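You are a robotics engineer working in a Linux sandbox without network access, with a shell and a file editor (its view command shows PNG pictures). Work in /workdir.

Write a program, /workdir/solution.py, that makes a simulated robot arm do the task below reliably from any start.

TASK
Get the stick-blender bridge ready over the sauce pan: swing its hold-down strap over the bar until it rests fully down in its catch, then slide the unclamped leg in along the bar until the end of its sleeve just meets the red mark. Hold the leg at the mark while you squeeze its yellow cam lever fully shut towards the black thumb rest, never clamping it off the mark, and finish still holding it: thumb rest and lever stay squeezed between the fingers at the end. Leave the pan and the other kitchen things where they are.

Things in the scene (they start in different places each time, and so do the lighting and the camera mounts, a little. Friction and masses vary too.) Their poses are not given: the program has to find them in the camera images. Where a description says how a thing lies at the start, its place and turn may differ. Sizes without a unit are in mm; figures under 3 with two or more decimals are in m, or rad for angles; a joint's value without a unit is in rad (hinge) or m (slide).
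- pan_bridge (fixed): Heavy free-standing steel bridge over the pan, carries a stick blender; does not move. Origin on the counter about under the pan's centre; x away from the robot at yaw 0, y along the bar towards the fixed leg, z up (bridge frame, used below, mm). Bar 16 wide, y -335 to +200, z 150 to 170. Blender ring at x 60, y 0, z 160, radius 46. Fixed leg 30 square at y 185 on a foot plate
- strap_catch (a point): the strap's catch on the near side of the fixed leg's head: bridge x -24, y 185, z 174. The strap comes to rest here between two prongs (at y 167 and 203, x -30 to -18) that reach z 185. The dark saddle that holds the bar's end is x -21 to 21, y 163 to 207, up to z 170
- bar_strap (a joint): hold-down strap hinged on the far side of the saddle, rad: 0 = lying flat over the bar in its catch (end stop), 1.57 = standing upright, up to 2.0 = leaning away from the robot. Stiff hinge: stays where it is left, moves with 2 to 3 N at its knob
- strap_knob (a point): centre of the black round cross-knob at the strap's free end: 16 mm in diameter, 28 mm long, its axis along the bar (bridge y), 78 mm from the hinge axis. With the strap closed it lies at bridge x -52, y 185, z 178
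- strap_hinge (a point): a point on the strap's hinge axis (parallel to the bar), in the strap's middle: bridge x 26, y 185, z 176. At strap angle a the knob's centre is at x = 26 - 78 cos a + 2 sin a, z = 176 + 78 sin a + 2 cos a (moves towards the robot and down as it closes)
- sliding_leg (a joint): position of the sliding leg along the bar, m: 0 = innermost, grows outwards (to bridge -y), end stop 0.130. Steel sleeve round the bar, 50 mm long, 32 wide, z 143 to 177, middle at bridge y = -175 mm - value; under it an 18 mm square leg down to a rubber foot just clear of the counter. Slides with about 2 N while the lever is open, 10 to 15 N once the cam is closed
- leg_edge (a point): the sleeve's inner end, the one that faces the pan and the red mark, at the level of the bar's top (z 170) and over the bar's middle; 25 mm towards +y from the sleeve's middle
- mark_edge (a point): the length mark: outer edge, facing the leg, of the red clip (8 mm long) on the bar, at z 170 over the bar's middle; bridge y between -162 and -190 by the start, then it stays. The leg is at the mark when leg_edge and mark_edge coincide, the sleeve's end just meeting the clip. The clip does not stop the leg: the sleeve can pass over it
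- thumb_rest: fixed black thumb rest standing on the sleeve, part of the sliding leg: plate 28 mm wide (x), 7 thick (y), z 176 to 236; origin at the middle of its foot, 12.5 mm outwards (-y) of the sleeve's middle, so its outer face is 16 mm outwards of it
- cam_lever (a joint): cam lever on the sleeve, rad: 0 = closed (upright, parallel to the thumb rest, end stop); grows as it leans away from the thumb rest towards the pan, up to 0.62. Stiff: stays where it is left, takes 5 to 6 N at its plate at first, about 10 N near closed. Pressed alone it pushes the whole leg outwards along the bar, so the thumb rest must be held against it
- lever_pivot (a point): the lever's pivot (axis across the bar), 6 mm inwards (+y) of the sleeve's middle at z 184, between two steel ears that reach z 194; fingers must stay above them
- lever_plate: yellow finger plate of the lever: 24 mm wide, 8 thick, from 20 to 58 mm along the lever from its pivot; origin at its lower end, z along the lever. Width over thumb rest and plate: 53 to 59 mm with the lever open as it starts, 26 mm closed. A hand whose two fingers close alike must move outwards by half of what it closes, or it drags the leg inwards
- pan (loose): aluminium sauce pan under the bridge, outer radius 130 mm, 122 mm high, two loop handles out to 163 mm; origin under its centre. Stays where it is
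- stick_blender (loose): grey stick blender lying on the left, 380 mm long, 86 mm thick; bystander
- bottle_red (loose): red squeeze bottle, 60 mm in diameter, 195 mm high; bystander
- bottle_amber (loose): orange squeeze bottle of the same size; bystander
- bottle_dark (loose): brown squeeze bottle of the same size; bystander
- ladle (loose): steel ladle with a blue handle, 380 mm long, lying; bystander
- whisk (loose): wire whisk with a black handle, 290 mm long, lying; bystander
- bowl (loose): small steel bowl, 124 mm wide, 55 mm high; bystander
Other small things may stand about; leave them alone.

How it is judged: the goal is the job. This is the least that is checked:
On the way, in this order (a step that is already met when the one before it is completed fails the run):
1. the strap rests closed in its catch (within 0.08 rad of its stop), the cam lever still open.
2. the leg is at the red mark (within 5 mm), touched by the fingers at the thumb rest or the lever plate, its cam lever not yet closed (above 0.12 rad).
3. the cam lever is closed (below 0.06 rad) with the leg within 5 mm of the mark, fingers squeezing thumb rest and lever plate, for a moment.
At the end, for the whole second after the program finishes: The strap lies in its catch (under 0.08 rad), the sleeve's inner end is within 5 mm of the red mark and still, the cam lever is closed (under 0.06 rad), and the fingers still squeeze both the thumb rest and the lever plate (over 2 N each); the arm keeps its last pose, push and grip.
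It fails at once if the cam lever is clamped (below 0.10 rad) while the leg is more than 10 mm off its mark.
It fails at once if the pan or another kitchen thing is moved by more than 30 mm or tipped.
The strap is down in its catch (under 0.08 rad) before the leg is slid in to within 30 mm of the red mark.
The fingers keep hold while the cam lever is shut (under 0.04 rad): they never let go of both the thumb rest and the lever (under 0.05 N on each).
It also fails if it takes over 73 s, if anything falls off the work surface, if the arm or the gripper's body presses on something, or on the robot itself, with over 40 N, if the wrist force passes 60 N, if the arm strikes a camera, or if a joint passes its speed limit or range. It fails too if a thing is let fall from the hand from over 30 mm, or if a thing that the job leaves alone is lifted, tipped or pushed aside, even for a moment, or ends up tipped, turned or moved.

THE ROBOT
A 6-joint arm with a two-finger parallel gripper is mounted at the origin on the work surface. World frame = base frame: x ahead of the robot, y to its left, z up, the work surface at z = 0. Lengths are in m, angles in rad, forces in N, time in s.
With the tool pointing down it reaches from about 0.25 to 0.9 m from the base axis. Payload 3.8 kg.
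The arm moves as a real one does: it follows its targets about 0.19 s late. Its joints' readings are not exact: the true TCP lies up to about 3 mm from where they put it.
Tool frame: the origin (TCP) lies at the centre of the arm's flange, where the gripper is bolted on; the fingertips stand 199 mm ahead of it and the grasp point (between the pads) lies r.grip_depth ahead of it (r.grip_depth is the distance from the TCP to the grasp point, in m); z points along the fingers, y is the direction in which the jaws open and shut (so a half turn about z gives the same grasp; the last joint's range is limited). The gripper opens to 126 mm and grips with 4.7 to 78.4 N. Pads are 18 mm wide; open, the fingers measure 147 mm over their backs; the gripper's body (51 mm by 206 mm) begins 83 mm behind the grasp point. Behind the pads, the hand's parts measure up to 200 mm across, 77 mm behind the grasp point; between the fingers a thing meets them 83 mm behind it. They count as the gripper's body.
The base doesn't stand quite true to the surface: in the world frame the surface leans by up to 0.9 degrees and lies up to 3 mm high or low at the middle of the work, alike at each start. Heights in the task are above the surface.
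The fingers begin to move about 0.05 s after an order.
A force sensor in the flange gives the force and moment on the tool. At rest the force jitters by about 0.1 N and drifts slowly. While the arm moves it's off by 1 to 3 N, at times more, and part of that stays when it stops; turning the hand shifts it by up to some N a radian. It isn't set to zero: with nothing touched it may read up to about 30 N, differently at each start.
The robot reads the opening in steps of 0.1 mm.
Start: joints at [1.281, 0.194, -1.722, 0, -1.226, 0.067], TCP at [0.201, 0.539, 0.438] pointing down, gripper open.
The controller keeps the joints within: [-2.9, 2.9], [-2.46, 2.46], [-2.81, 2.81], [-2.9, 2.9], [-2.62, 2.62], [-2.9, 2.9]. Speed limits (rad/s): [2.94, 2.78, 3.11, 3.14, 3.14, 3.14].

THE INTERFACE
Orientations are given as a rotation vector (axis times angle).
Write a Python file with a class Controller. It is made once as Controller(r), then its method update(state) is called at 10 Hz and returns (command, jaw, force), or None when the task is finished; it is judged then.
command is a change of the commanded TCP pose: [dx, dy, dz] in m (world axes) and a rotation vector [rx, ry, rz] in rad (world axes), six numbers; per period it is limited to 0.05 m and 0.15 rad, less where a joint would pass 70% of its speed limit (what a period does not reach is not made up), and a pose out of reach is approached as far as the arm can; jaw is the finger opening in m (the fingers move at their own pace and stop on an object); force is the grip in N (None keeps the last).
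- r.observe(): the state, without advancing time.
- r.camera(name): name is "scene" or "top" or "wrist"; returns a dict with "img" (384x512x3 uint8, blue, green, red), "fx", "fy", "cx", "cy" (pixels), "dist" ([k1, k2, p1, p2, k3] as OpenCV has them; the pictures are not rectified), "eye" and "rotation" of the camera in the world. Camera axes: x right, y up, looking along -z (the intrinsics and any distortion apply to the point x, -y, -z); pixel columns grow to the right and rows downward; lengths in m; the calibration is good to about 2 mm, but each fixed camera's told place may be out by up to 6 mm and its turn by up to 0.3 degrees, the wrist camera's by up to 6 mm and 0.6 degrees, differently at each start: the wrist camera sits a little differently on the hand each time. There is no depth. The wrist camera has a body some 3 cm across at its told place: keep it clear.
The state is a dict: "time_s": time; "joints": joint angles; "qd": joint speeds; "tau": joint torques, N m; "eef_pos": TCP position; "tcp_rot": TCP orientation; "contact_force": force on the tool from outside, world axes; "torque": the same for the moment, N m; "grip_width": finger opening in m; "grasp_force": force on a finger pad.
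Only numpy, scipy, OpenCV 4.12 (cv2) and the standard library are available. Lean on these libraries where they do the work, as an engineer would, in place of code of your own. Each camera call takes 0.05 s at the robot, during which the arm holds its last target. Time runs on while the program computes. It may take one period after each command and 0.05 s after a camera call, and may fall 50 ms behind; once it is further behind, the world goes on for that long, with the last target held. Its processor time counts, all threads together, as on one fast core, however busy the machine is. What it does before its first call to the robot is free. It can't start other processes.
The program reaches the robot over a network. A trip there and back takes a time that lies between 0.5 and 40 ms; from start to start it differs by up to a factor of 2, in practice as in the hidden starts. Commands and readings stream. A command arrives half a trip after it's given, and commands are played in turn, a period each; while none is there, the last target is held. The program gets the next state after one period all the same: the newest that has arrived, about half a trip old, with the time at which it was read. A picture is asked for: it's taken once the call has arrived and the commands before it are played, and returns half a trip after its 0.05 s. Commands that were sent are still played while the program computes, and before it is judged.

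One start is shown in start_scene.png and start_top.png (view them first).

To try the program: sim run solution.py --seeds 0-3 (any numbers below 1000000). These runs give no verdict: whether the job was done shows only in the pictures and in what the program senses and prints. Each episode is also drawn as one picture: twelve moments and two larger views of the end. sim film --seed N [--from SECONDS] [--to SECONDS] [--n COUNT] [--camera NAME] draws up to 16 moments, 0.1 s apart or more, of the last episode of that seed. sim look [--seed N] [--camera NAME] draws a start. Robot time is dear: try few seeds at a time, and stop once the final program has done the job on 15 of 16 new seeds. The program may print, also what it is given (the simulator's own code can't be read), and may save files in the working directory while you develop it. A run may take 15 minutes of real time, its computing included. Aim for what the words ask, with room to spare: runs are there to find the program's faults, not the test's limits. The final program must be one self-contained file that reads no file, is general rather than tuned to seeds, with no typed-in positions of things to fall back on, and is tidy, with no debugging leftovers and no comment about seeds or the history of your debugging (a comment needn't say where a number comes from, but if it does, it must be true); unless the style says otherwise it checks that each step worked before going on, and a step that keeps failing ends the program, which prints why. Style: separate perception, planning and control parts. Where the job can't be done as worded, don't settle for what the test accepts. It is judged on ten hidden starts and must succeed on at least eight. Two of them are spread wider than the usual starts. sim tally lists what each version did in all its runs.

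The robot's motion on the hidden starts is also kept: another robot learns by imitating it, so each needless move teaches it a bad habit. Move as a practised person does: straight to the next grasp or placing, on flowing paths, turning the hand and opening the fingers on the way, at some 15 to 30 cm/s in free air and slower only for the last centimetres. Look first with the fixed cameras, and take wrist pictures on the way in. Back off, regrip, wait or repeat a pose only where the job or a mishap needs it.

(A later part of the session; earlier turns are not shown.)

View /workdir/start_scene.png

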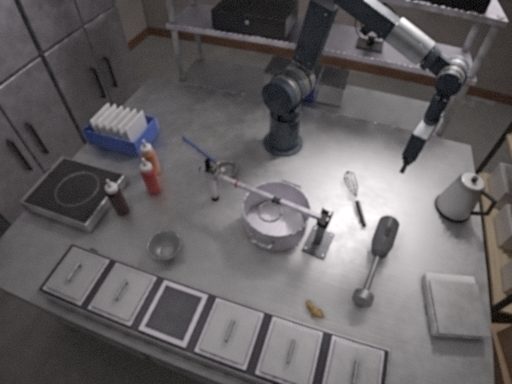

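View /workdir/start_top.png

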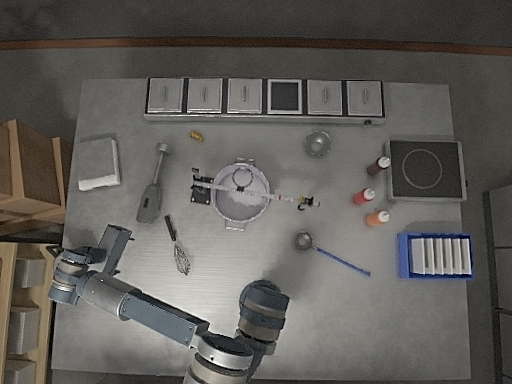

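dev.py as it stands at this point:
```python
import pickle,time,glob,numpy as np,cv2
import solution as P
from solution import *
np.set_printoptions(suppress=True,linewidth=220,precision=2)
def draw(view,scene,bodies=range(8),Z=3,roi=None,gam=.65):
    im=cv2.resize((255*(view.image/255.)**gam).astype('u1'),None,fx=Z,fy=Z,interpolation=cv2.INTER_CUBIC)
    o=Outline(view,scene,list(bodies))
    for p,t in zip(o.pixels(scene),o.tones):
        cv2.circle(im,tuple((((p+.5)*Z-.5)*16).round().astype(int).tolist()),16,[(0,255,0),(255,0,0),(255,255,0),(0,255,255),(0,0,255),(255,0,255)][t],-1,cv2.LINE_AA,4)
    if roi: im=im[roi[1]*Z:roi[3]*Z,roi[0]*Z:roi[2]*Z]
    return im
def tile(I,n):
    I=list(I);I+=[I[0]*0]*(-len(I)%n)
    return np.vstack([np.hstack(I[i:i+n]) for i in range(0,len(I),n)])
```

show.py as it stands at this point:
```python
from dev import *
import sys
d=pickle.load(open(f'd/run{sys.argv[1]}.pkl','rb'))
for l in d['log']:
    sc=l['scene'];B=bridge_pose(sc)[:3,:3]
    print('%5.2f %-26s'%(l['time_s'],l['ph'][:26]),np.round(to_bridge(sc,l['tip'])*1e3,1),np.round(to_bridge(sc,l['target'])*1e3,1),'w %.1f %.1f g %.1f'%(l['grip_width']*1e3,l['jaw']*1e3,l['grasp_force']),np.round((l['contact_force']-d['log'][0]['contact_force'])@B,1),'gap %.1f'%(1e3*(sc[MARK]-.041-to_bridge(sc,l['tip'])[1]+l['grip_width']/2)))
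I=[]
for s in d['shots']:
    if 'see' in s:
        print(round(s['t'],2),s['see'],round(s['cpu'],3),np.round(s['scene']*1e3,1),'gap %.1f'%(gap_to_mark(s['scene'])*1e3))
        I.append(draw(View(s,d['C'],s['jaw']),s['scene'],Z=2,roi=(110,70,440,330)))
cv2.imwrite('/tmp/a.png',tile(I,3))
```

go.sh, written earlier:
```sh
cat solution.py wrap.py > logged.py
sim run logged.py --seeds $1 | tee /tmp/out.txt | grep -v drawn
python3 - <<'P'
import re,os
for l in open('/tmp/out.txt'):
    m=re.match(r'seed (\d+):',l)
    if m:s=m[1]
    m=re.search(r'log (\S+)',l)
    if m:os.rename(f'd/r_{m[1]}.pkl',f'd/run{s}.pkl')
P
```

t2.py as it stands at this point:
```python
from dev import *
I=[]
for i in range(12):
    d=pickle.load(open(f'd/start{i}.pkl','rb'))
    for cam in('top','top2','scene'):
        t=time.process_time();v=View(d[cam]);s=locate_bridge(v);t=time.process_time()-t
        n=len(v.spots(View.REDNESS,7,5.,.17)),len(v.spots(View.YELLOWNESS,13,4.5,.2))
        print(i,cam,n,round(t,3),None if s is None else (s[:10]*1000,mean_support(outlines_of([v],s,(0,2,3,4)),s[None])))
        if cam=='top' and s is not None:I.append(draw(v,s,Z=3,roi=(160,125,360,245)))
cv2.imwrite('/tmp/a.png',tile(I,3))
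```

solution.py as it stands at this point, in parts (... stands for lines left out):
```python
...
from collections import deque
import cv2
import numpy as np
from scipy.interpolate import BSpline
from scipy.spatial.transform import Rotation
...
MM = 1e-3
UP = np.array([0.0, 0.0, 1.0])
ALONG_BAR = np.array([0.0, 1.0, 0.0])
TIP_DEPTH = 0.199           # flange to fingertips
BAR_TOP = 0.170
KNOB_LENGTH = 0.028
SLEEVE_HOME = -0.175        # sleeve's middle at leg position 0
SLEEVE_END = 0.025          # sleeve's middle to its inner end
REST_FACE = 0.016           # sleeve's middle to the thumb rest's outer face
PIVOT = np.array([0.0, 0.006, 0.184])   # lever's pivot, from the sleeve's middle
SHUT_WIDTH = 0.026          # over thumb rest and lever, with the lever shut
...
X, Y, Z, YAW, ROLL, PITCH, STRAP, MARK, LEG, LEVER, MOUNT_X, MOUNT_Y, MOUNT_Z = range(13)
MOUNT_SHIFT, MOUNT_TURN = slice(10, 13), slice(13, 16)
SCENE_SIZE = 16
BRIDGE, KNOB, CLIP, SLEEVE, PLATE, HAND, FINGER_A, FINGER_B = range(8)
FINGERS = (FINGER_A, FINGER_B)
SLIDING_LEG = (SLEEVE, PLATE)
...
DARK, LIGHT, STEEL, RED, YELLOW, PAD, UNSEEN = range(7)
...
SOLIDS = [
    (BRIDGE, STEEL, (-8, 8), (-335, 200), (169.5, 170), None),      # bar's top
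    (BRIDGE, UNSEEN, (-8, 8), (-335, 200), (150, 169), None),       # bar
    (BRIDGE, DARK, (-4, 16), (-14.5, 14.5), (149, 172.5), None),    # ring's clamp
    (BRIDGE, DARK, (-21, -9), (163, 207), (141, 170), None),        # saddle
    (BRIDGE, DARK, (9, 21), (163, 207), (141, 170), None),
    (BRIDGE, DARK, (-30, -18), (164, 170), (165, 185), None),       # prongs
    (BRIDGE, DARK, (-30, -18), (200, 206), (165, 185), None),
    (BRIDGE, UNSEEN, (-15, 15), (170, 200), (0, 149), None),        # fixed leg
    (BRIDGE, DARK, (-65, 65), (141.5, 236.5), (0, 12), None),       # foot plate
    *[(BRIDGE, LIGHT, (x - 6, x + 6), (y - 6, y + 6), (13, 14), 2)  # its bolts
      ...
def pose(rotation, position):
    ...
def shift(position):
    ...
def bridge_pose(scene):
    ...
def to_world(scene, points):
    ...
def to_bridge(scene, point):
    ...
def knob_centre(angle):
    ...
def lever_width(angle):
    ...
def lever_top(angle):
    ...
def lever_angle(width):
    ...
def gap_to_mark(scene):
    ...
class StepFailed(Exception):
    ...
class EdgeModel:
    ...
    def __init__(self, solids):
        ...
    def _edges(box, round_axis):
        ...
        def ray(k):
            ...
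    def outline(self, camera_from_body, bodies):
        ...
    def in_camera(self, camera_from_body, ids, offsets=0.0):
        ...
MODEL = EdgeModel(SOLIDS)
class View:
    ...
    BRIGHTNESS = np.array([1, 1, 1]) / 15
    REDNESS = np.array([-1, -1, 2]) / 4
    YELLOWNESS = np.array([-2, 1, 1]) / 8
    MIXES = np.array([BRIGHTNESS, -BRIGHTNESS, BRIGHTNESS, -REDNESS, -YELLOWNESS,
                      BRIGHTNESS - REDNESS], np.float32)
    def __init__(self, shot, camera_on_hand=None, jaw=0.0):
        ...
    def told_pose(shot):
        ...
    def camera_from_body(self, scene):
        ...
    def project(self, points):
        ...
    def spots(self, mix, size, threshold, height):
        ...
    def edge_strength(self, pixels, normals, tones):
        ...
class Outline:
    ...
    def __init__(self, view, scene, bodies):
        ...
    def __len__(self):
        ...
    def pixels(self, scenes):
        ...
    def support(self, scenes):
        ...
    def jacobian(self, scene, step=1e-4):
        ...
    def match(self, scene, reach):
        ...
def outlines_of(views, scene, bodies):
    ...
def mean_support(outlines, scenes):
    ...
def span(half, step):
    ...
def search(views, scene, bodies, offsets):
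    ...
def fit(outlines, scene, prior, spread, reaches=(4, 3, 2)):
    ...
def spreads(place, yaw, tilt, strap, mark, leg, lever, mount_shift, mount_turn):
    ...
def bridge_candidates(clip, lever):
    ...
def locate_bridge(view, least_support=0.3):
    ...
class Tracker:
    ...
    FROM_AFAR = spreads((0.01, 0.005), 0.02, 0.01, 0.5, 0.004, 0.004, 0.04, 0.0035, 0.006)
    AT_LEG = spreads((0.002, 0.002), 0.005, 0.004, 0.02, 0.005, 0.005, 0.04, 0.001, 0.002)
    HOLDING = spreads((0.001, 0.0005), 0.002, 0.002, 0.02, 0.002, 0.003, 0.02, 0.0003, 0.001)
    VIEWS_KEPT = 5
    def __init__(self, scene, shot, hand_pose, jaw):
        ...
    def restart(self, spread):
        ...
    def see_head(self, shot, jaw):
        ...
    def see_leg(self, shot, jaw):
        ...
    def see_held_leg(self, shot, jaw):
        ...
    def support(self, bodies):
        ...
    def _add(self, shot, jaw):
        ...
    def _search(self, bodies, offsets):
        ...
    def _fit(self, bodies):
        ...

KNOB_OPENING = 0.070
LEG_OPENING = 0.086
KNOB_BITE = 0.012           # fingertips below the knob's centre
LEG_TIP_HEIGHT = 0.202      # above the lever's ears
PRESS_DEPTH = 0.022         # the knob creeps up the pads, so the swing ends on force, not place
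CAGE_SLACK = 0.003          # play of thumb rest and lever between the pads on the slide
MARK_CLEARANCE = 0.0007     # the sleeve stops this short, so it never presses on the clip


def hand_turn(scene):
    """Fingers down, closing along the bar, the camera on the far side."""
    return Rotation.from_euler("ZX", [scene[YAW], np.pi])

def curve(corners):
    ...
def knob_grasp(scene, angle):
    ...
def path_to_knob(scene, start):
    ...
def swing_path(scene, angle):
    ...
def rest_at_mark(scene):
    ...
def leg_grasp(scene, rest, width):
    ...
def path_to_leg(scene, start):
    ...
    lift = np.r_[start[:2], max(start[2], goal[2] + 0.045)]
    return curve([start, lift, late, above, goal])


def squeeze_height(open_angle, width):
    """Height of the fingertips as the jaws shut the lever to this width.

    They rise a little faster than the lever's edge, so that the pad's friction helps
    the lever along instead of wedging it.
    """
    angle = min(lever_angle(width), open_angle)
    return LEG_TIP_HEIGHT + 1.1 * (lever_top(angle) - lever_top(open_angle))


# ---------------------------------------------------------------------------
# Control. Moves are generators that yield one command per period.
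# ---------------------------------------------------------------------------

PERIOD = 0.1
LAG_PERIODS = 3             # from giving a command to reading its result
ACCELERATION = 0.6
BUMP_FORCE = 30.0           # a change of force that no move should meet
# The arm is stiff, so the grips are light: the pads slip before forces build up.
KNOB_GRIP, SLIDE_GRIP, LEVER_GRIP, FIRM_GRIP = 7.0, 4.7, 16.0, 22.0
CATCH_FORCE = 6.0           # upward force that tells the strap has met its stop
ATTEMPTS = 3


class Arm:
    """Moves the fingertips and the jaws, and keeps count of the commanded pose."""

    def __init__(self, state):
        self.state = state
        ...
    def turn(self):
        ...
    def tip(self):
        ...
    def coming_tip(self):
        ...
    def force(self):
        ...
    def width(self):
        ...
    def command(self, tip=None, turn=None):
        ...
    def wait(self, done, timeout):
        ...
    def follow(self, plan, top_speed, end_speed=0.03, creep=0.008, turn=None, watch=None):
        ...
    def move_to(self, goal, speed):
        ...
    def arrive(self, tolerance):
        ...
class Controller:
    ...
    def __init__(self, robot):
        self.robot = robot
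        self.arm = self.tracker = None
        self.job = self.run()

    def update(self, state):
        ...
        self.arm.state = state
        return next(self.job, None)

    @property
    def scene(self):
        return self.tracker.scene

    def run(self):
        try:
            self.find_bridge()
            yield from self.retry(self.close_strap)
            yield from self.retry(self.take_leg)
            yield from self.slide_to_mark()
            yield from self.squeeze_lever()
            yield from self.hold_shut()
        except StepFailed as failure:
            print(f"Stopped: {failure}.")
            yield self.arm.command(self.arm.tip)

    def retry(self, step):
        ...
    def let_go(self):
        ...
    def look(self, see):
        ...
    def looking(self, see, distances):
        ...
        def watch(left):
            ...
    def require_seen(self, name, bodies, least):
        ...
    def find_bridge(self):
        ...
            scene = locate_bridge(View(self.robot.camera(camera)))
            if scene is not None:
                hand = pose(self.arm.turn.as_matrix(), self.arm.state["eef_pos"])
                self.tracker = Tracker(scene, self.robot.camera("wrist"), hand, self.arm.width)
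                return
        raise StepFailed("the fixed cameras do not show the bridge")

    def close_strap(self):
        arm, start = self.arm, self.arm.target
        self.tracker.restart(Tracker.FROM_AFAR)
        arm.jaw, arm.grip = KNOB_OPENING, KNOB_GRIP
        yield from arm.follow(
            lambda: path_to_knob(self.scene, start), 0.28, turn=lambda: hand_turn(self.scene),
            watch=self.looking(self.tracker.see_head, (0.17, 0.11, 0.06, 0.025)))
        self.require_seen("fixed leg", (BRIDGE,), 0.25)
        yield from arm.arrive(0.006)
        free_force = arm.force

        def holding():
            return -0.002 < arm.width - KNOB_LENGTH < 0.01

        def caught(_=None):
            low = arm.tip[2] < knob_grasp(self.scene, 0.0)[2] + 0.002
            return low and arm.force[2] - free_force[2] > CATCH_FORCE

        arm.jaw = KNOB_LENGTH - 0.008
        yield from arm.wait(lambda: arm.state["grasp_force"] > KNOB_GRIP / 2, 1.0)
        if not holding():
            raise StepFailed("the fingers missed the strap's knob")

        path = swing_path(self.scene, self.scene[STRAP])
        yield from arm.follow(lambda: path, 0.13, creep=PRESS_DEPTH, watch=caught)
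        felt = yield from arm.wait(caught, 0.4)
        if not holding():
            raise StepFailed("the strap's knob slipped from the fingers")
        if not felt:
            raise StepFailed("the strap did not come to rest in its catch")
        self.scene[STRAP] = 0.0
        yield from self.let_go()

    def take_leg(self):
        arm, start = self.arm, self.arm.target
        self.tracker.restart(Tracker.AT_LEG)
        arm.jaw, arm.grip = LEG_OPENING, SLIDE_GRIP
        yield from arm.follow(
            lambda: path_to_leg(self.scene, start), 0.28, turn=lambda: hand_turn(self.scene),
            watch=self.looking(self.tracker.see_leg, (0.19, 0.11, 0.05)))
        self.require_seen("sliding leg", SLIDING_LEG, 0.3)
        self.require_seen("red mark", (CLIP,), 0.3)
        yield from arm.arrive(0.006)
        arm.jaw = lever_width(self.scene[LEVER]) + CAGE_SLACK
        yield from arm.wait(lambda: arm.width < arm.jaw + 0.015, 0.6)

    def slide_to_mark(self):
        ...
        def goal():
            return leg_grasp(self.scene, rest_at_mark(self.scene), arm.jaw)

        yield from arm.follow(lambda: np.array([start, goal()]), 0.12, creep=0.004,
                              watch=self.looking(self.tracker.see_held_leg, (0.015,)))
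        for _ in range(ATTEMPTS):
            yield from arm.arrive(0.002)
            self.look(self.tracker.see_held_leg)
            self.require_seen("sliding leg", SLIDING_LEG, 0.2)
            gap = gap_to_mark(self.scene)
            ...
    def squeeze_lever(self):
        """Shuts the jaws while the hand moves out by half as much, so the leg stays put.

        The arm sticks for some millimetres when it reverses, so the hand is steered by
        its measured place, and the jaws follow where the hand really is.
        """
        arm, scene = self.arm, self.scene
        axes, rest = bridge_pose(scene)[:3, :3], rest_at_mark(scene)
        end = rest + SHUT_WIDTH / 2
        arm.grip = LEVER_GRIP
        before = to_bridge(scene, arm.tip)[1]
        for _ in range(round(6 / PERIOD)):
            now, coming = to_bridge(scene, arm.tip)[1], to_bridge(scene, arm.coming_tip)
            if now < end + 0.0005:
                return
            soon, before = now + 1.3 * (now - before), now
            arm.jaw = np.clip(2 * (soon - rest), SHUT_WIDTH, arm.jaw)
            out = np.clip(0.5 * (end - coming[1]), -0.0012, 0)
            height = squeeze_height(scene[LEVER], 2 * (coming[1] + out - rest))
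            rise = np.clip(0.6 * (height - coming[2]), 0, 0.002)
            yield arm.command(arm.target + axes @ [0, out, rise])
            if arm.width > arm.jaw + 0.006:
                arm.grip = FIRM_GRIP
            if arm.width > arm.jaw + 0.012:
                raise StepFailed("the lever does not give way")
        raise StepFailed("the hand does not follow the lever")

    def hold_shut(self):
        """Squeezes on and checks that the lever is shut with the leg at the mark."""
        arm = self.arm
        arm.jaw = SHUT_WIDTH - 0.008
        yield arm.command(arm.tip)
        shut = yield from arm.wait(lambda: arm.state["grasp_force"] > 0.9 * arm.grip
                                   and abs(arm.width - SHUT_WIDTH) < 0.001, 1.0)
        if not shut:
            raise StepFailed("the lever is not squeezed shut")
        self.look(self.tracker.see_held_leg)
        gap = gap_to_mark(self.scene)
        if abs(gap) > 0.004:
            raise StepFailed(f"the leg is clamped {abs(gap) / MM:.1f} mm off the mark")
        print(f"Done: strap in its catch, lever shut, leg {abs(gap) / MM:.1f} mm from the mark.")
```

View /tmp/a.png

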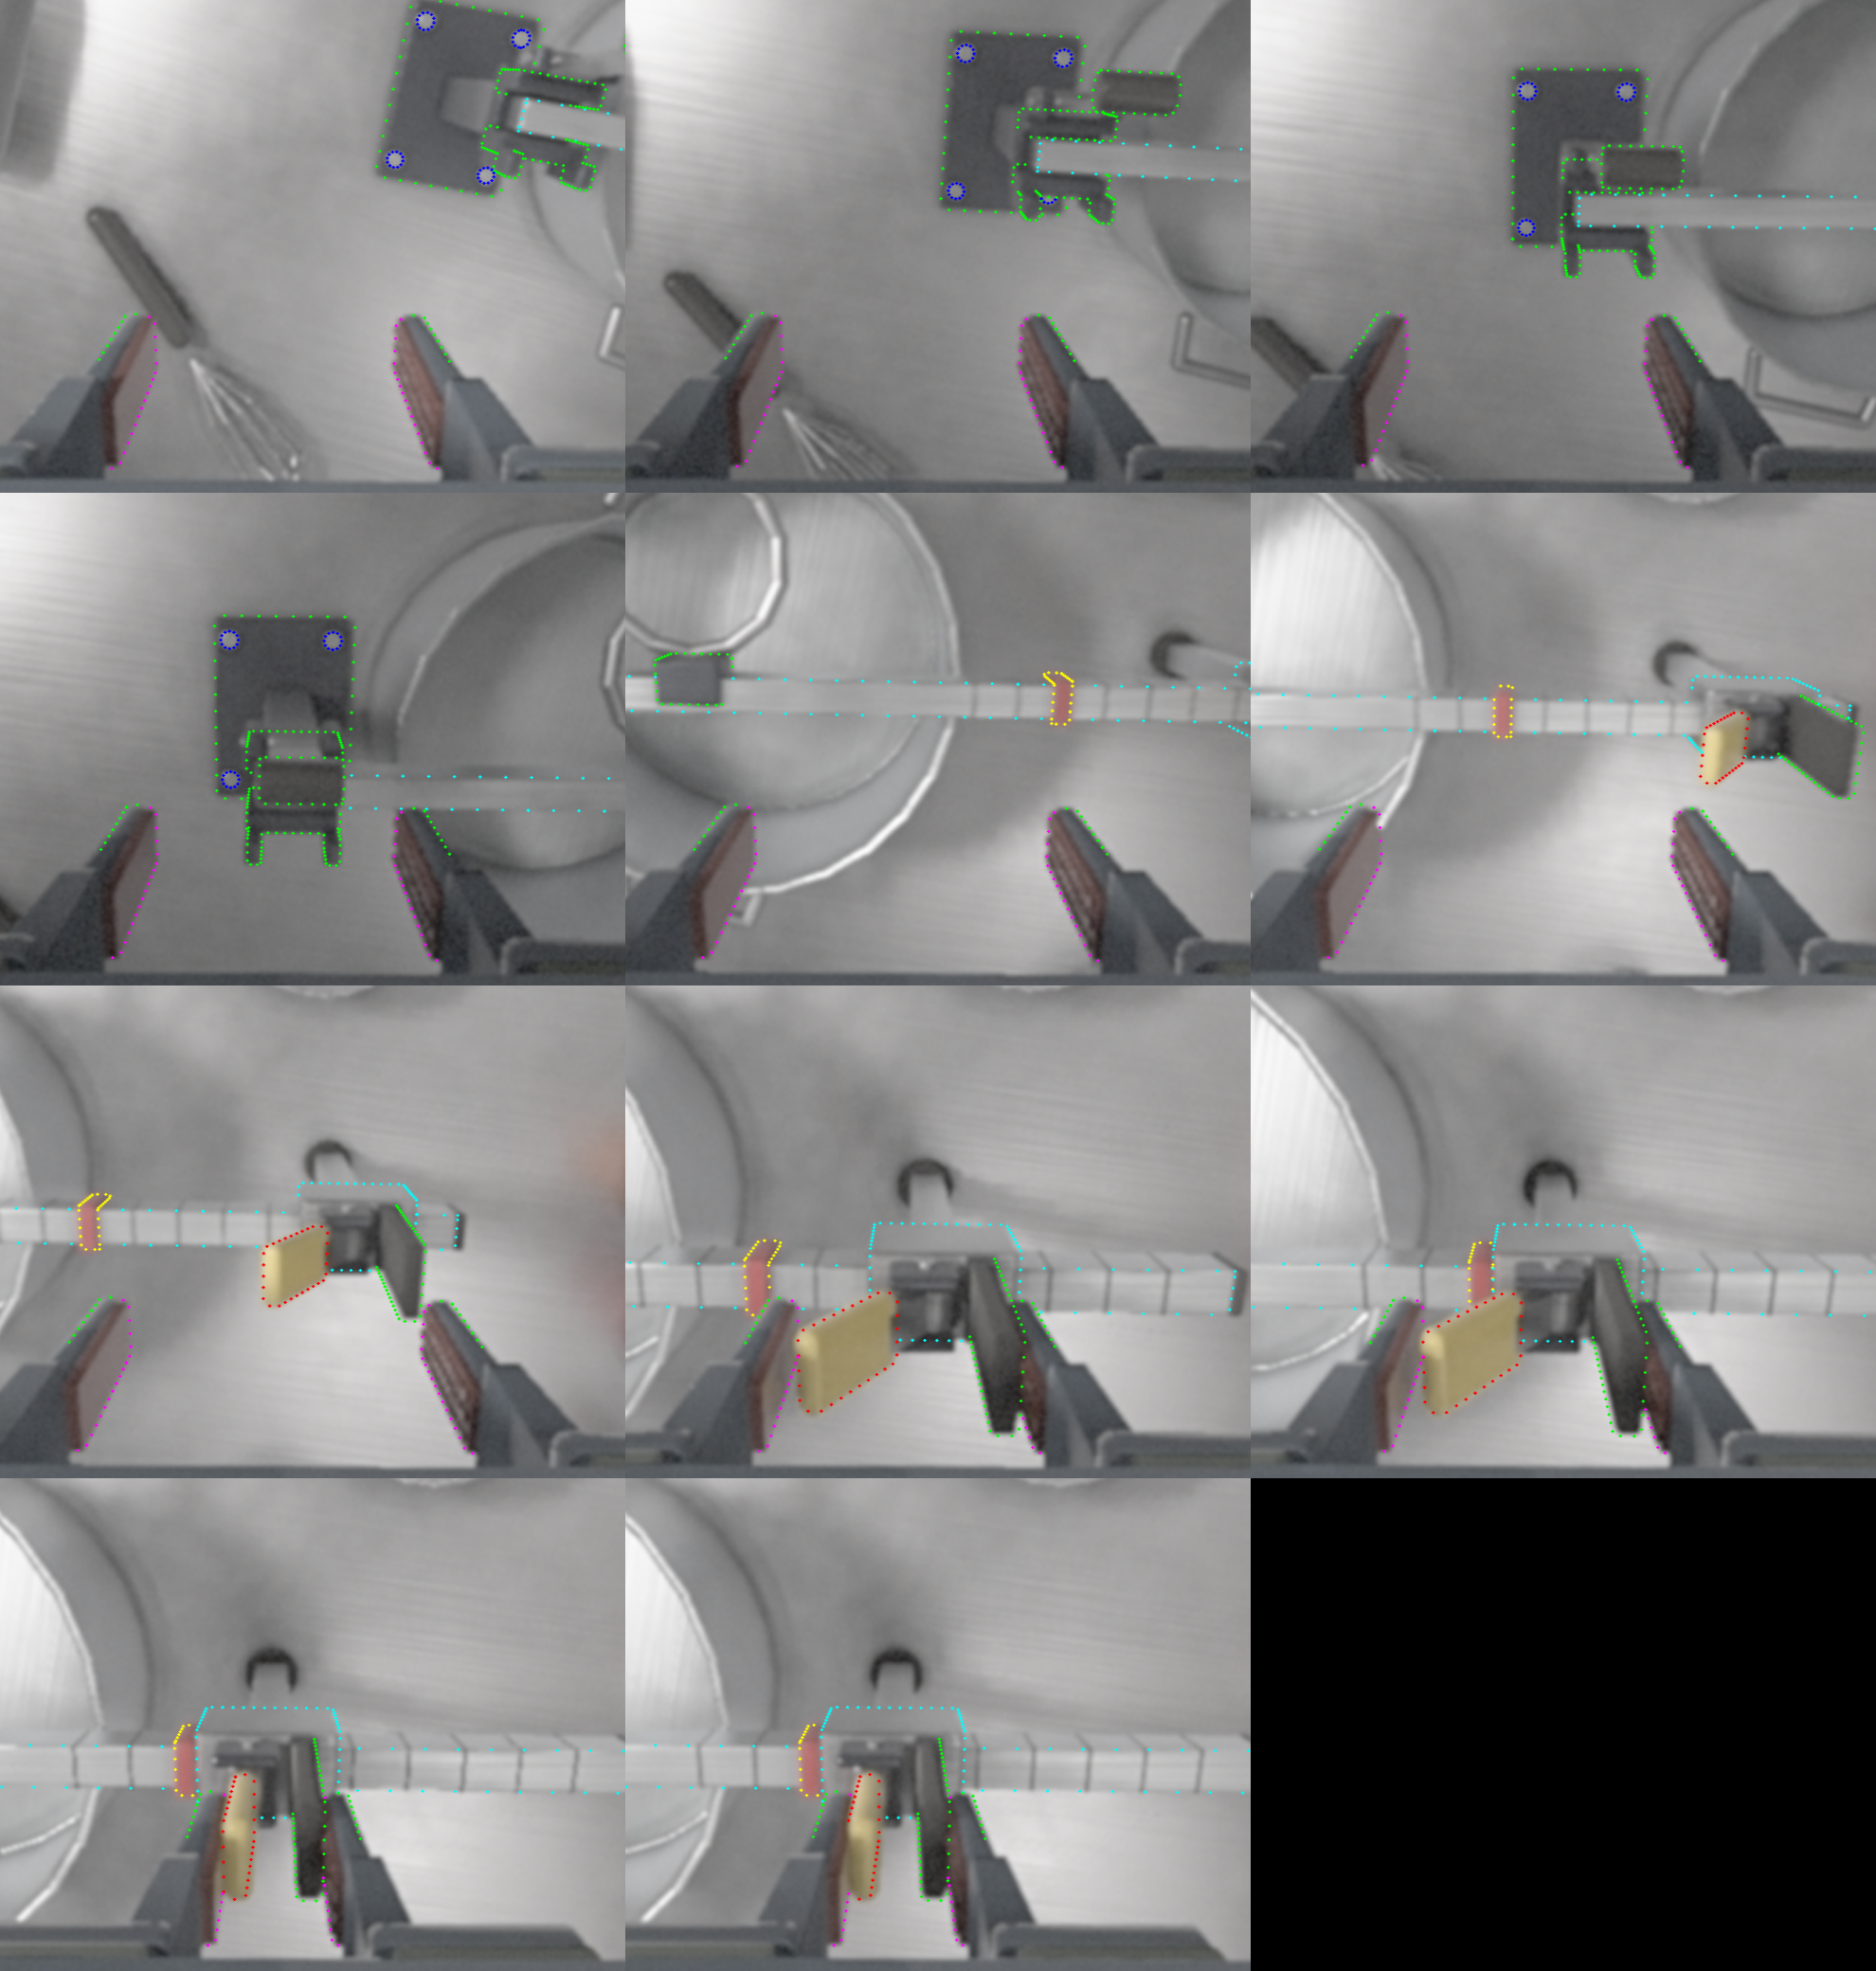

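```bash
cd /workdir; python3 - <<'E'
s=open('solution.py').read()
def rep(a,b):
    global s
    assert s.count(a)==1,a
    s=s.replace(a,b)
def between(a,b,new):
    global s
    i=s.index(a);j=s.index(b,i) if b else len(s);s=s[:i]+new+s[j:]
rep("MARK_CLEARANCE = 0.0007     # the sleeve stops this short, so it never presses on the clip",
    "MARK_CLEARANCE = 0.0015     # the aim is this short, so the sleeve does not press on the clip")
rep("7.0, 4.7, 16.0, 22.0","7.0, 4.7, 15.0, 20.0")
rep("ATTEMPTS = 3\n","""LIFT_FORCE = 8.0            # the hand stops rising with the lever once it pulls this hard
PAD_FORCE = 5.0             # least force on either pad at the end
ATTEMPTS = 3
""")
rep("    They rise a little faster than the lever's edge, so that the pad's friction helps\n    the lever along instead of wedging it.","    They rise with the lever's edge, or the pad's friction would wedge the lever.")
rep("1.1 * (lever_top(angle) - lever_top(open_angle))","lever_top(angle) - lever_top(open_angle)")
rep("        self.arm = self.tracker = None\n","        self.arm = self.tracker = self.free_force = None\n")
rep("        free_force = arm.force\n","        self.free_force = arm.force\n")
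rep("arm.force[2] - free_force[2] > CATCH_FORCE","self.load[2] > CATCH_FORCE")
rep("""    def run(self):""",'''    @property
    def load(self):
        """Force on the hand since it last hung free, in the bridge's axes."""
        return (self.arm.force - self.free_force) @ bridge_pose(self.scene)[:3, :3]

    def run(self):''')
rep("""        arm.jaw = lever_width(self.scene[LEVER]) + CAGE""","""        self.free_force = arm.force
        arm.jaw = lever_width(self.scene[LEVER]) + CAGE""")
between("        for _ in range(round(6 / PERIOD)):","            if arm.width > arm.jaw + 0.006",'''        yield arm.command(arm.target - BREAKAWAY * axes[:, 1])
        for _ in range(round(6 / PERIOD)):
            now, coming = to_bridge(scene, arm.tip)[1], to_bridge(scene, arm.coming_tip)
            if now < end + 0.0006:
                return
            soon, before = now + 1.3 * (now - before), now
            arm.jaw = np.clip(2 * (soon - rest), SHUT_WIDTH, arm.jaw)
            out = np.clip(0.8 * (coming[1] - end), 0, 0.0012)
            height = squeeze_height(scene[LEVER], 2 * (coming[1] - out - rest))
            rise = np.clip(0.6 * (height - coming[2]), 0, 0.002) * (self.load[2] > -LIFT_FORCE)
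            yield arm.command(arm.target + axes @ [0, -out, rise])
''')
rep("ACCELERATION = 0.6\n","ACCELERATION = 0.6\nBREAKAWAY = 0.0025          # step that takes up most of the arm's sticking when it reverses\n")
between("        shut = yield from arm.wait","        self.look(self.tracker.see_held_leg)\n        gap = gap_to_mark(self.scene)\n        if abs(gap) > 0.004",'''        for period in range(round(3 / PERIOD)):
            sideways = self.load[1]
            weaker_pad = arm.state["grasp_force"] - abs(sideways) / 2
            if weaker_pad > PAD_FORCE and abs(arm.width - SHUT_WIDTH) < 0.0006:
                break
            ease = 0.0
            if period > LAG_PERIODS:
                arm.grip = FIRM_GRIP
                ease = 0.0004 * np.sign(sideways) * (abs(sideways) > LEVER_GRIP)
            yield arm.command(arm.target + ease * bridge_pose(self.scene)[:3, 1])
        else:
            raise StepFailed("the lever is not squeezed shut between both fingers")
''')
open('solution.py','w').write(s)
E
cat > summ.py <<'E'
from dev import *
import sys
I=[]
for k in sys.argv[1:]:
    d=pickle.load(open(f'd/run{k}.pkl','rb'));L=d['log'];S=[s for s in d['shots'] if 'see' in s];sc=S[-1]['scene'];B=bridge_pose(sc)[:3,:3]
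    H=[s for s in S if s['see']=='see_head'];G=[s for s in S if s['see']=='see_leg'];V=lambda ss:[View(s,d['C'],s['jaw']) for s in ss]
    sup=lambda ss,b:mean_support(outlines_of(V(ss),ss[-1]['scene'],b),ss[-1]['scene'][None])[0]
    sw=[l for l in L if l['ph'].startswith('close_strap') and l['grasp_force']>3]
    pre=[l for l in L if l['ph'].startswith('take_leg')][-1]['contact_force']
    sq=[l for l in L if l['ph'].startswith(('squeeze','hold'))];gp=[1e3*(l['scene'][MARK]-.041-to_bridge(l['scene'],l['tip'])[1]+l['grip_width']/2) for l in sq]
    print(k,'xy',sc[:2],'yaw %.2f'%sc[YAW],'strap',np.array([s['scene'][STRAP] for s in H]),'sup b%.2f k%.2f f%.2f leg%.2f c%.2f held%.2f'%(sup(H,[0]),sup(H,[1]),sup(H,[6,7]),sup(G,[3,4]),sup(G,[2]),sup(S[-3:-2],[3,4])),
      '\n    knob w %.1f..%.1f catch z %.1f'%(sw[0]['grip_width']*1e3,max(l['grip_width'] for l in sw)*1e3,to_bridge(sw[-1]['scene'],sw[-1]['tip'])[2]*1e3),'lever %.2f'%G[-1]['scene'][LEVER],'sq %.1fs gap %.1f..%.1f'%(len(sq)/10,min(gp),max(gp)),'end w %.1f g %.1f'%(L[-1]['grip_width']*1e3,L[-1]['grasp_force']),'F',(L[-1]['contact_force']-pre)@B,'drift',(L[-1]['tip']-L[-11]['tip'])@B*1e3,'vgap',np.array([gap_to_mark(s['scene'])*1e3 for s in S[-3:-1]]),'cpu %.2f'%max(s['cpu'] for s in S))
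    I+=[draw(V([H[-1]])[0],H[-1]['scene'],Z=2,roi=(150,130,380,310)),draw(V([G[-1]])[0],G[-1]['scene'],Z=2,roi=(120,130,350,310)),cv2.resize((255*(S[-1]['img'][150:330,140:370]/255)**.65).astype('u1'),None,fx=2,fy=2,interpolation=cv2.INTER_CUBIC)]
cv2.imwrite('/tmp/a.png',tile(I,3))
E
bash go.sh 3-6; python3 summ.py 3 4 5 6
```

View /tmp/a.png

```text
seed 3: ran (14.29 s)
  peaks (forces smoothed over 0.04 s; joint_speed as a share of its limit): {'wrist_N': 30.56, 'joint_speed': 0.29}
  printed:
    Done: strap in its catch, lever shut, leg 1.4 mm from the mark.
    log 7.404
seed 4: ran (13.69 s)
  peaks (forces smoothed over 0.04 s; joint_speed as a share of its limit): {'wrist_N': 18.93, 'joint_speed': 0.17}
  printed:
    Done: strap in its catch, lever shut, leg 1.3 mm from the mark.
    log -18.620
seed 5: ran (13.69 s)
  peaks (forces smoothed over 0.04 s; joint_speed as a share of its limit): {'wrist_N': 29.08, 'joint_speed': 0.17}
  printed:
    Done: strap in its catch, lever shut, leg 1.5 mm from the mark.
    log 3.417
seed 6: ran (13.68 s)
  peaks (forces smoothed over 0.04 s; joint_speed as a share of its limit): {'wrist_N': 28.3, 'joint_speed': 0.3}
  printed:
    Done: strap in its catch, lever shut, leg 1.1 mm from the mark.
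    log -7.972
4 run
3 xy [0.49 0.05] yaw -0.26 strap [1.75 1.75 1.75 1.74] sup b0.60 k0.62 f0.81 leg0.50 c0.96 held0.41 
    knob w 28.0..28.1 catch z 155.4 lever 0.58 sq 2.2s gap 1.1..4.3 end w 25.5 g 19.9 F [  4.4   -2.   -31.47] drift [-0.11 -0.03  0.15] vgap [2.85 1.38] cpu 0.04
4 xy [ 0.63 -0.03] yaw -0.02 strap [1.58 1.59 1.59 1.59] sup b0.64 k0.71 f0.95 leg0.61 c0.84 held0.55 
    knob w 28.0..32.8 catch z 157.9 lever 0.56 sq 1.7s gap 1.2..3.4 end w 25.7 g 15.0 F [  0.7   -3.95 -11.46] drift [-0.02  0.01  0.05] vgap [1.97 1.28] cpu 0.04
5 xy [0.63 0.08] yaw 0.21 strap [1.49 1.49 1.49 1.49] sup b0.54 k0.69 f0.90 leg0.55 c0.91 held0.42 
    knob w 28.0..33.0 catch z 159.1 lever 0.53 sq 2.3s gap 1.2..2.8 end w 25.6 g 15.0 F [ 0.16  0.77 -8.69] drift [-0.04 -0.14  0.04] vgap [1.39 1.46] cpu 0.04
6 xy [0.48 0.13] yaw 0.03 strap [1.46 1.46 1.46 1.46] sup b0.64 k0.75 f0.95 leg0.56 c0.86 held0.51 
    knob w 28.0..29.2 catch z 156.4 lever 0.52 sq 2.0s gap 1.1..2.9 end w 25.6 g 15.0 F [ -0.06  -2.39 -28.69] drift [-0.24 -0.03  1.06] vgap [1.08 1.14] cpu 0.05
```

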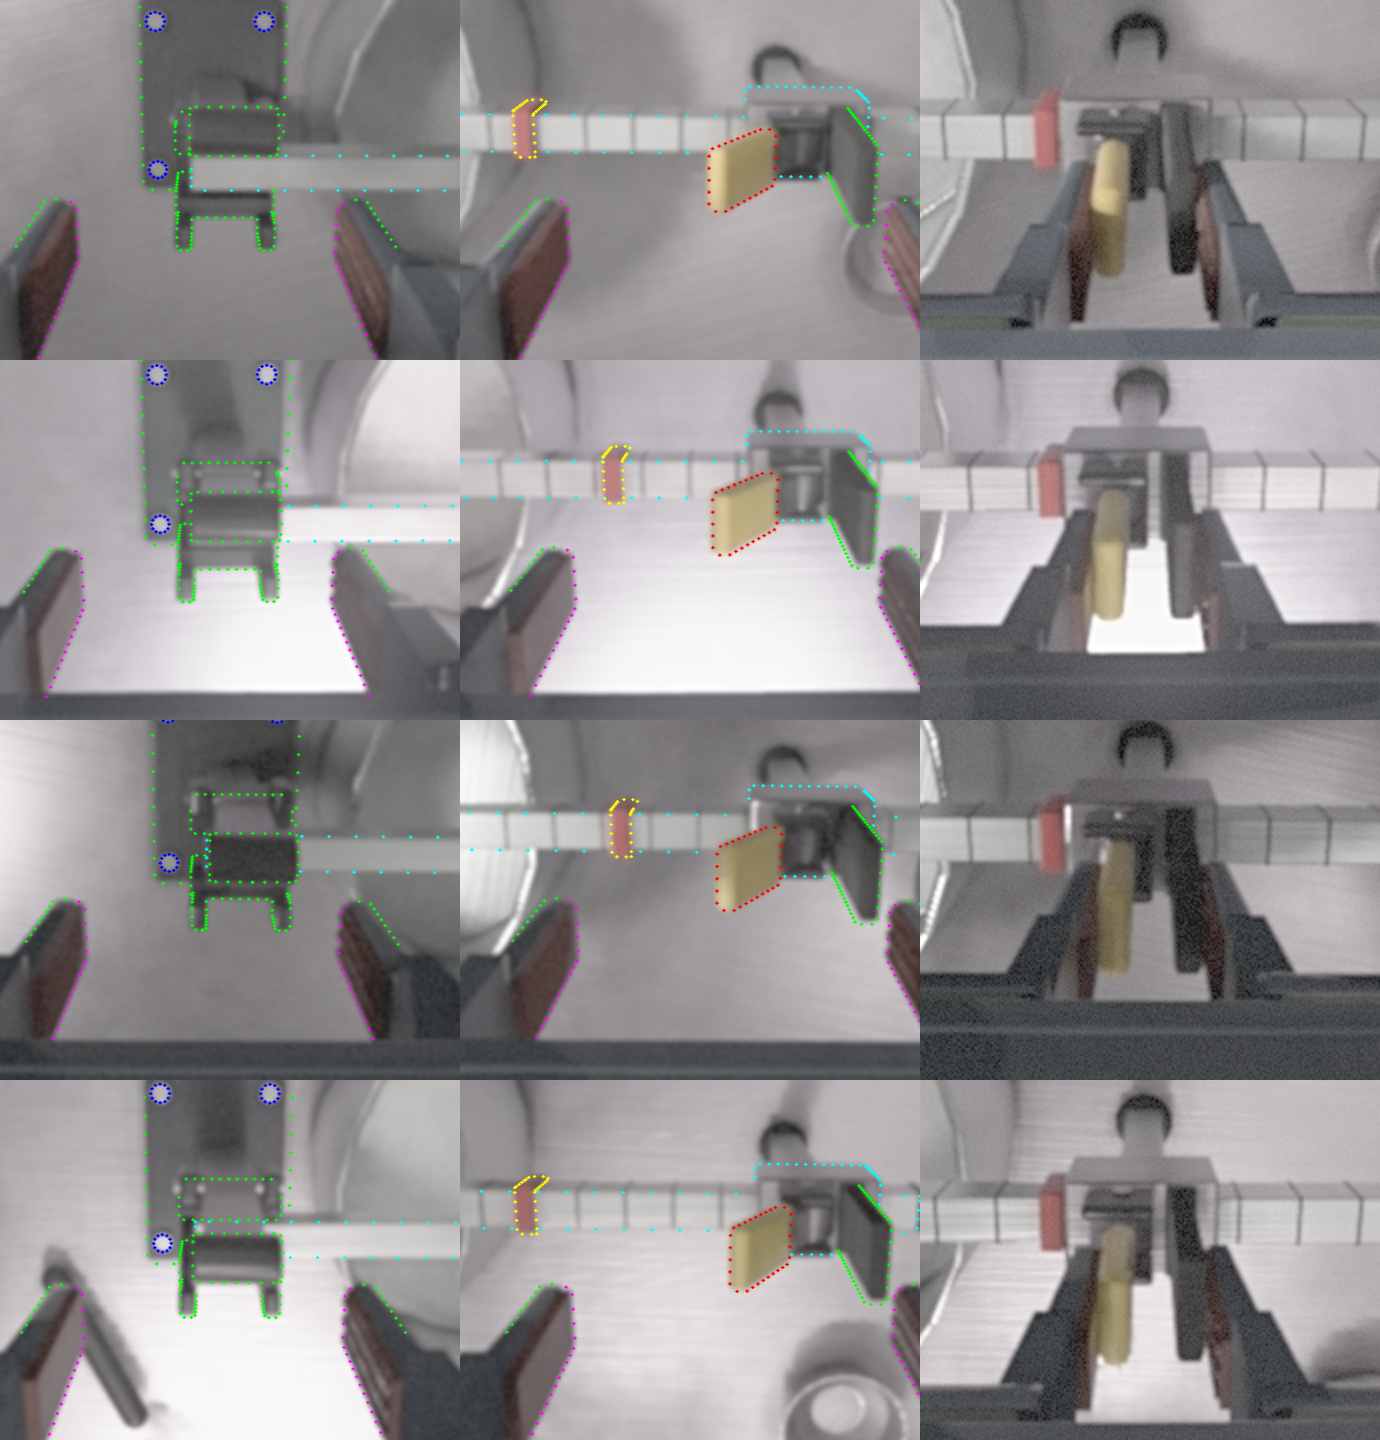

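```bash
cd /workdir; python3 - <<'E'
from dev import *
for k in (2,3,4,5,6):
    L=pickle.load(open(f'd/run{k}.pkl','rb'))['log'];sw=[i for i,l in enumerate(L) if l['ph'].startswith('close_strap') and l['grasp_force']>3]
    f0=L[sw[0]-3]['contact_force']
    print(k,[(round(to_bridge(L[i]['scene'],L[i]['tip'])[2]*1e3),round(float(L[i]['contact_force'][2]-f0[2]),1)) for i in sw[-8:]])
E
python3 show.py 3 | grep -A42 -m1 'slide_to_mark/arrive'; ls -t pics | head -4; cp pics/$(ls -t pics | grep _3.png | head -1) /tmp/f.png
```

View /tmp/f.png

```text
2 [(204, 4.8), (193, 2.8), (183, 2.2), (176, 3.2), (170, 2.7), (165, 3.1), (162, 2.0), (159, 11.4)]
3 [(189, 3.3), (181, 3.3), (174, 3.3), (168, 3.1), (164, 3.4), (161, 2.4), (158, 2.4), (155, 15.2)]
4 [(199, 2.6), (187, 0.7), (179, 2.2), (173, 2.1), (168, 1.6), (164, 1.4), (161, 2.1), (158, 14.9)]
5 [(203, 2.5), (192, 2.2), (182, 0.8), (176, 2.2), (170, 1.9), (166, 2.0), (162, 2.0), (159, 12.4)]
6 [(192, 2.3), (183, 1.4), (176, 1.9), (169, 1.6), (165, 1.8), (162, 1.9), (159, 1.3), (156, 11.0)]
 9.53 slide_to_mark/arrive/wait  [   0.4 -185.6  203.1] [   0.  -181.3  202. ] w 60.2 60.2 g 1.1 [-0.1 -4.  -2.2] gap 5.8
 9.63 squeeze_lever              [   0.3 -182.4  202.9] [  -0.1 -183.6  201.8] w 60.2 60.2 g 1.0 [-0.2 -3.7 -2.9] gap 2.3
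 9.79 squeeze_lever              [   0.3 -181.1  203. ] [  -0.1 -184.8  202.1] w 60.2 60.2 g 0.9 [ 0.2 -3.8 -2.3] gap 1.1
 9.89 squeeze_lever              [   0.3 -181.1  202.9] [  -0.1 -186.   203.9] w 60.2 60.2 g 0.9 [ 0.2 -4.  -2.5] gap 1.1
 9.99 squeeze_lever              [   0.3 -181.1  203. ] [  -0.1 -187.2  205.4] w 60.2 60.2 g 1.0 [-0.6 -3.9 -2.7] gap 1.1
10.09 squeeze_lever              [   0.5 -182.   203.5] [  -0.1 -188.4  205.5] w 60.2 56.8 g 0.0 [ 0.5 -1.3 -0.9] gap 2.0
10.19 squeeze_lever              [   0.6 -183.9  204.1] [  -0.1 -189.6  206.4] w 58.1 50.5 g 1.9 [ 0.3  3.1 -1.9] gap 2.8
10.29 squeeze_lever              [   0.5 -185.9  204.6] [  -0.1 -190.8  208.4] w 54.6 46.5 g 15.1 [2.  1.9 2.8] gap 3.1
10.39 squeeze_lever              [   0.2 -187.7  205.5] [  -0.1 -192.   210.4] w 53.5 43.3 g 15.0 [3.  1.1 1.5] gap 4.3
10.49 squeeze_lever              [  -0.3 -189.4  207. ] [  -0.1 -193.2  210.9] w 45.6 40.0 g 9.6 [ 1.5 -4.3 -2.6] gap 2.0
10.59 squeeze_lever              [  -0.4 -190.8  208.8] [  -0.1 -194.4  210.9] w 41.7 37.9 g 8.3 [ 2.3 -5.1 -6.3] gap 1.5
10.69 squeeze_lever              [  -0.4 -192.   210.1] [  -0.1 -195.6  210.9] w 39.0 36.1 g 5.5 [ 2.4 -4.8 -9.8] gap 1.4
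10.79 squeeze_lever              [  -0.5 -193.1  210.8] [  -0.1 -196.8  210.9] w 36.9 34.1 g 5.8 [ 0.9 -3.9 -9.2] gap 1.5
10.89 squeeze_lever              [  -0.4 -194.2  211.3] [  -0.1 -197.4  212.5] w 35.1 31.9 g 6.4 [-0.  -3.8 -7.4] gap 1.7
10.99 squeeze_lever              [  -0.3 -195.5  211.7] [  -0.1 -197.5  213. ] w 32.9 29.2 g 8.9 [-0.6 -6.3 -6.2] gap 1.8
11.09 squeeze_lever              [  -0.3 -196.5  212.3] [  -0.1 -197.7  213. ] w 30.5 27.7 g 7.9 [ -0.3  -7.6 -11. ] gap 1.6
11.19 squeeze_lever              [  -0.4 -197.1  212.7] [  -0.1 -198.2  213. ] w 28.5 27.6 g 6.8 [  1.1  -6.4 -14.2] gap 1.2
11.29 squeeze_lever              [  -0.4 -197.3  212.8] [  -0.1 -198.6  213. ] w 27.9 27.6 g 6.5 [  1.   -5.1 -14.2] gap 1.1
11.39 squeeze_lever              [  -0.4 -197.5  213.4] [  -0.1 -198.6  213. ] w 27.8 27.6 g 4.4 [-0.7 -1.7 -9.6] gap 1.3
11.49 squeeze_lever              [   0.1 -197.6  214.1] [  -0.1 -198.6  213. ] w 27.6 27.6 g 2.4 [-2.6  1.  -5.8] gap 1.3
11.59 squeeze_lever              [   0.6 -197.7  214.7] [  -0.1 -199.   213. ] w 27.6 27.5 g 1.7 [-2.   1.9 -4.2] gap 1.4
11.69 squeeze_lever              [   0.6 -197.9  214.7] [  -0.1 -199.3  213. ] w 27.5 27.1 g 1.8 [-2.   2.3 -3.8] gap 1.5
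11.79 hold_shut                  [   0.6 -198.2  214.8] [   0.6 -198.2  214.8] w 27.3 18.0 g 1.8 [-2.1  2.  -2.7] gap 1.7
11.89                            [   0.6 -198.3  214.9] [   0.6 -197.9  214.9] w 25.5 18.0 g 20.0 [-2.4 -4.1  0.4] gap 1.2
12.04                            [   0.5 -198.4  215. ] [   0.6 -197.9  214.9] w 25.5 18.0 g 20.0 [  0.2  -2.8 -12.8] gap 1.2
12.14                            [   0.5 -198.4  215. ] [   0.6 -197.9  214.9] w 25.5 18.0 g 20.0 [  1.9  -3.1 -18.8] gap 1.2
12.24                            [   0.5 -198.4  215. ] [   0.6 -197.9  214.9] w 25.5 18.0 g 20.0 [  3.3  -3.5 -23.7] gap 1.2
12.34                            [   0.5 -198.4  215. ] [   0.6 -197.9  214.9] w 25.5 18.0 g 20.0 [  4.3  -4.  -28.4] gap 1.2
12.44                            [   0.5 -198.4  215.1] [   0.6 -197.9  214.9] w 25.5 18.0 g 19.9 [  4.8  -4.1 -31. ] gap 1.2
12.54                            [   0.5 -198.4  215.1] [   0.6 -197.9  214.9] w 25.5 18.0 g 19.9 [  4.6  -3.9 -31.5] gap 1.2
12.64                            [   0.5 -198.4  215.1] [   0.6 -197.9  214.9] w 25.5 18.0 g 19.9 [  4.9  -4.2 -31.5] gap 1.2
12.74                            [   0.5 -198.4  215.1] [   0.6 -197.9  214.9] w 25.5 18.0 g 19.9 [  4.5  -4.2 -31.4] gap 1.2
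12.84                            [   0.5 -198.4  215.1] [   0.6 -197.9  214.9] w 25.5 18.0 g 19.9 [  4.7  -3.9 -31.5] gap 1.2
12.94                            [   0.5 -198.4  215.1] [   0.6 -197.9  214.9] w 25.5 18.0 g 19.9 [  4.8  -4.1 -31.5] gap 1.2
1.71 see_head 0.029 [ 492.6   45.9   -0.4 -260.6    5.8    0.4 1750.5 -168.   106.7  569.1   -0.9    0.     1.8    2.1    4.3    2.4] gap 88.7
1.96 see_head 0.021 [ 492.2   46.1    1.  -266.9    2.9   -3.3 1749.7 -168.   106.7  569.1   -1.     0.1    1.8    2.7    4.4    1.7] gap 88.7
2.22 see_head 0.035 [ 493.2   45.8    1.6 -264.7   -0.5   -5.6 1750.2 -168.   106.7  569.1   -1.6    0.2    1.8    3.3    7.1   -1.8] gap 88.7
2.47 see_head 0.042 [ 493.5   45.8    1.8 -264.1   -0.8   -5.5 1744.4 -168.   106.7  569.1   -1.8    0.4    1.9    4.     7.9   -2.7] gap 88.7
6.92 see_leg 0.011 [ 494.8   46.5    1.1 -264.    -2.3   -7.1    0.  -168.7  111.5  612.1   -1.9    0.3    1.9    3.4    7.8   -2.4] gap 92.8
7.28 see_leg 0.018 [ 495.    46.6    1.5 -262.2   -1.9   -6.7    0.  -168.7  109.7  611.1   -2.     0.3    2.     3.4    8.3   -2.5] gap 91.0
7.62 see_leg 0.028 [ 495.    47.5    0.4 -261.7   -1.7   -7.1    0.  -169.1  109.1  580.9   -2.1    0.3    1.9    3.7    8.4   -3.8] gap 90.1
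9.18 see_held_leg 0.01 [ 494.8   47.3    0.4 -261.1   -1.2   -6.8    0.  -168.9   53.1  591.7   -2.     0.4    1.9    3.8    8.6   -3.6] gap 34.2
9.63 see_held_leg 0.009 [ 494.8   47.1    0.6 -260.7   -1.1   -6.8    0.  -169.1   22.   590.6   -1.9    0.4    2.     3.8    8.8   -3.5] gap 2.9
film_22_6.png
film_22_5.png
film_22_4.png
film_22_3.png
```

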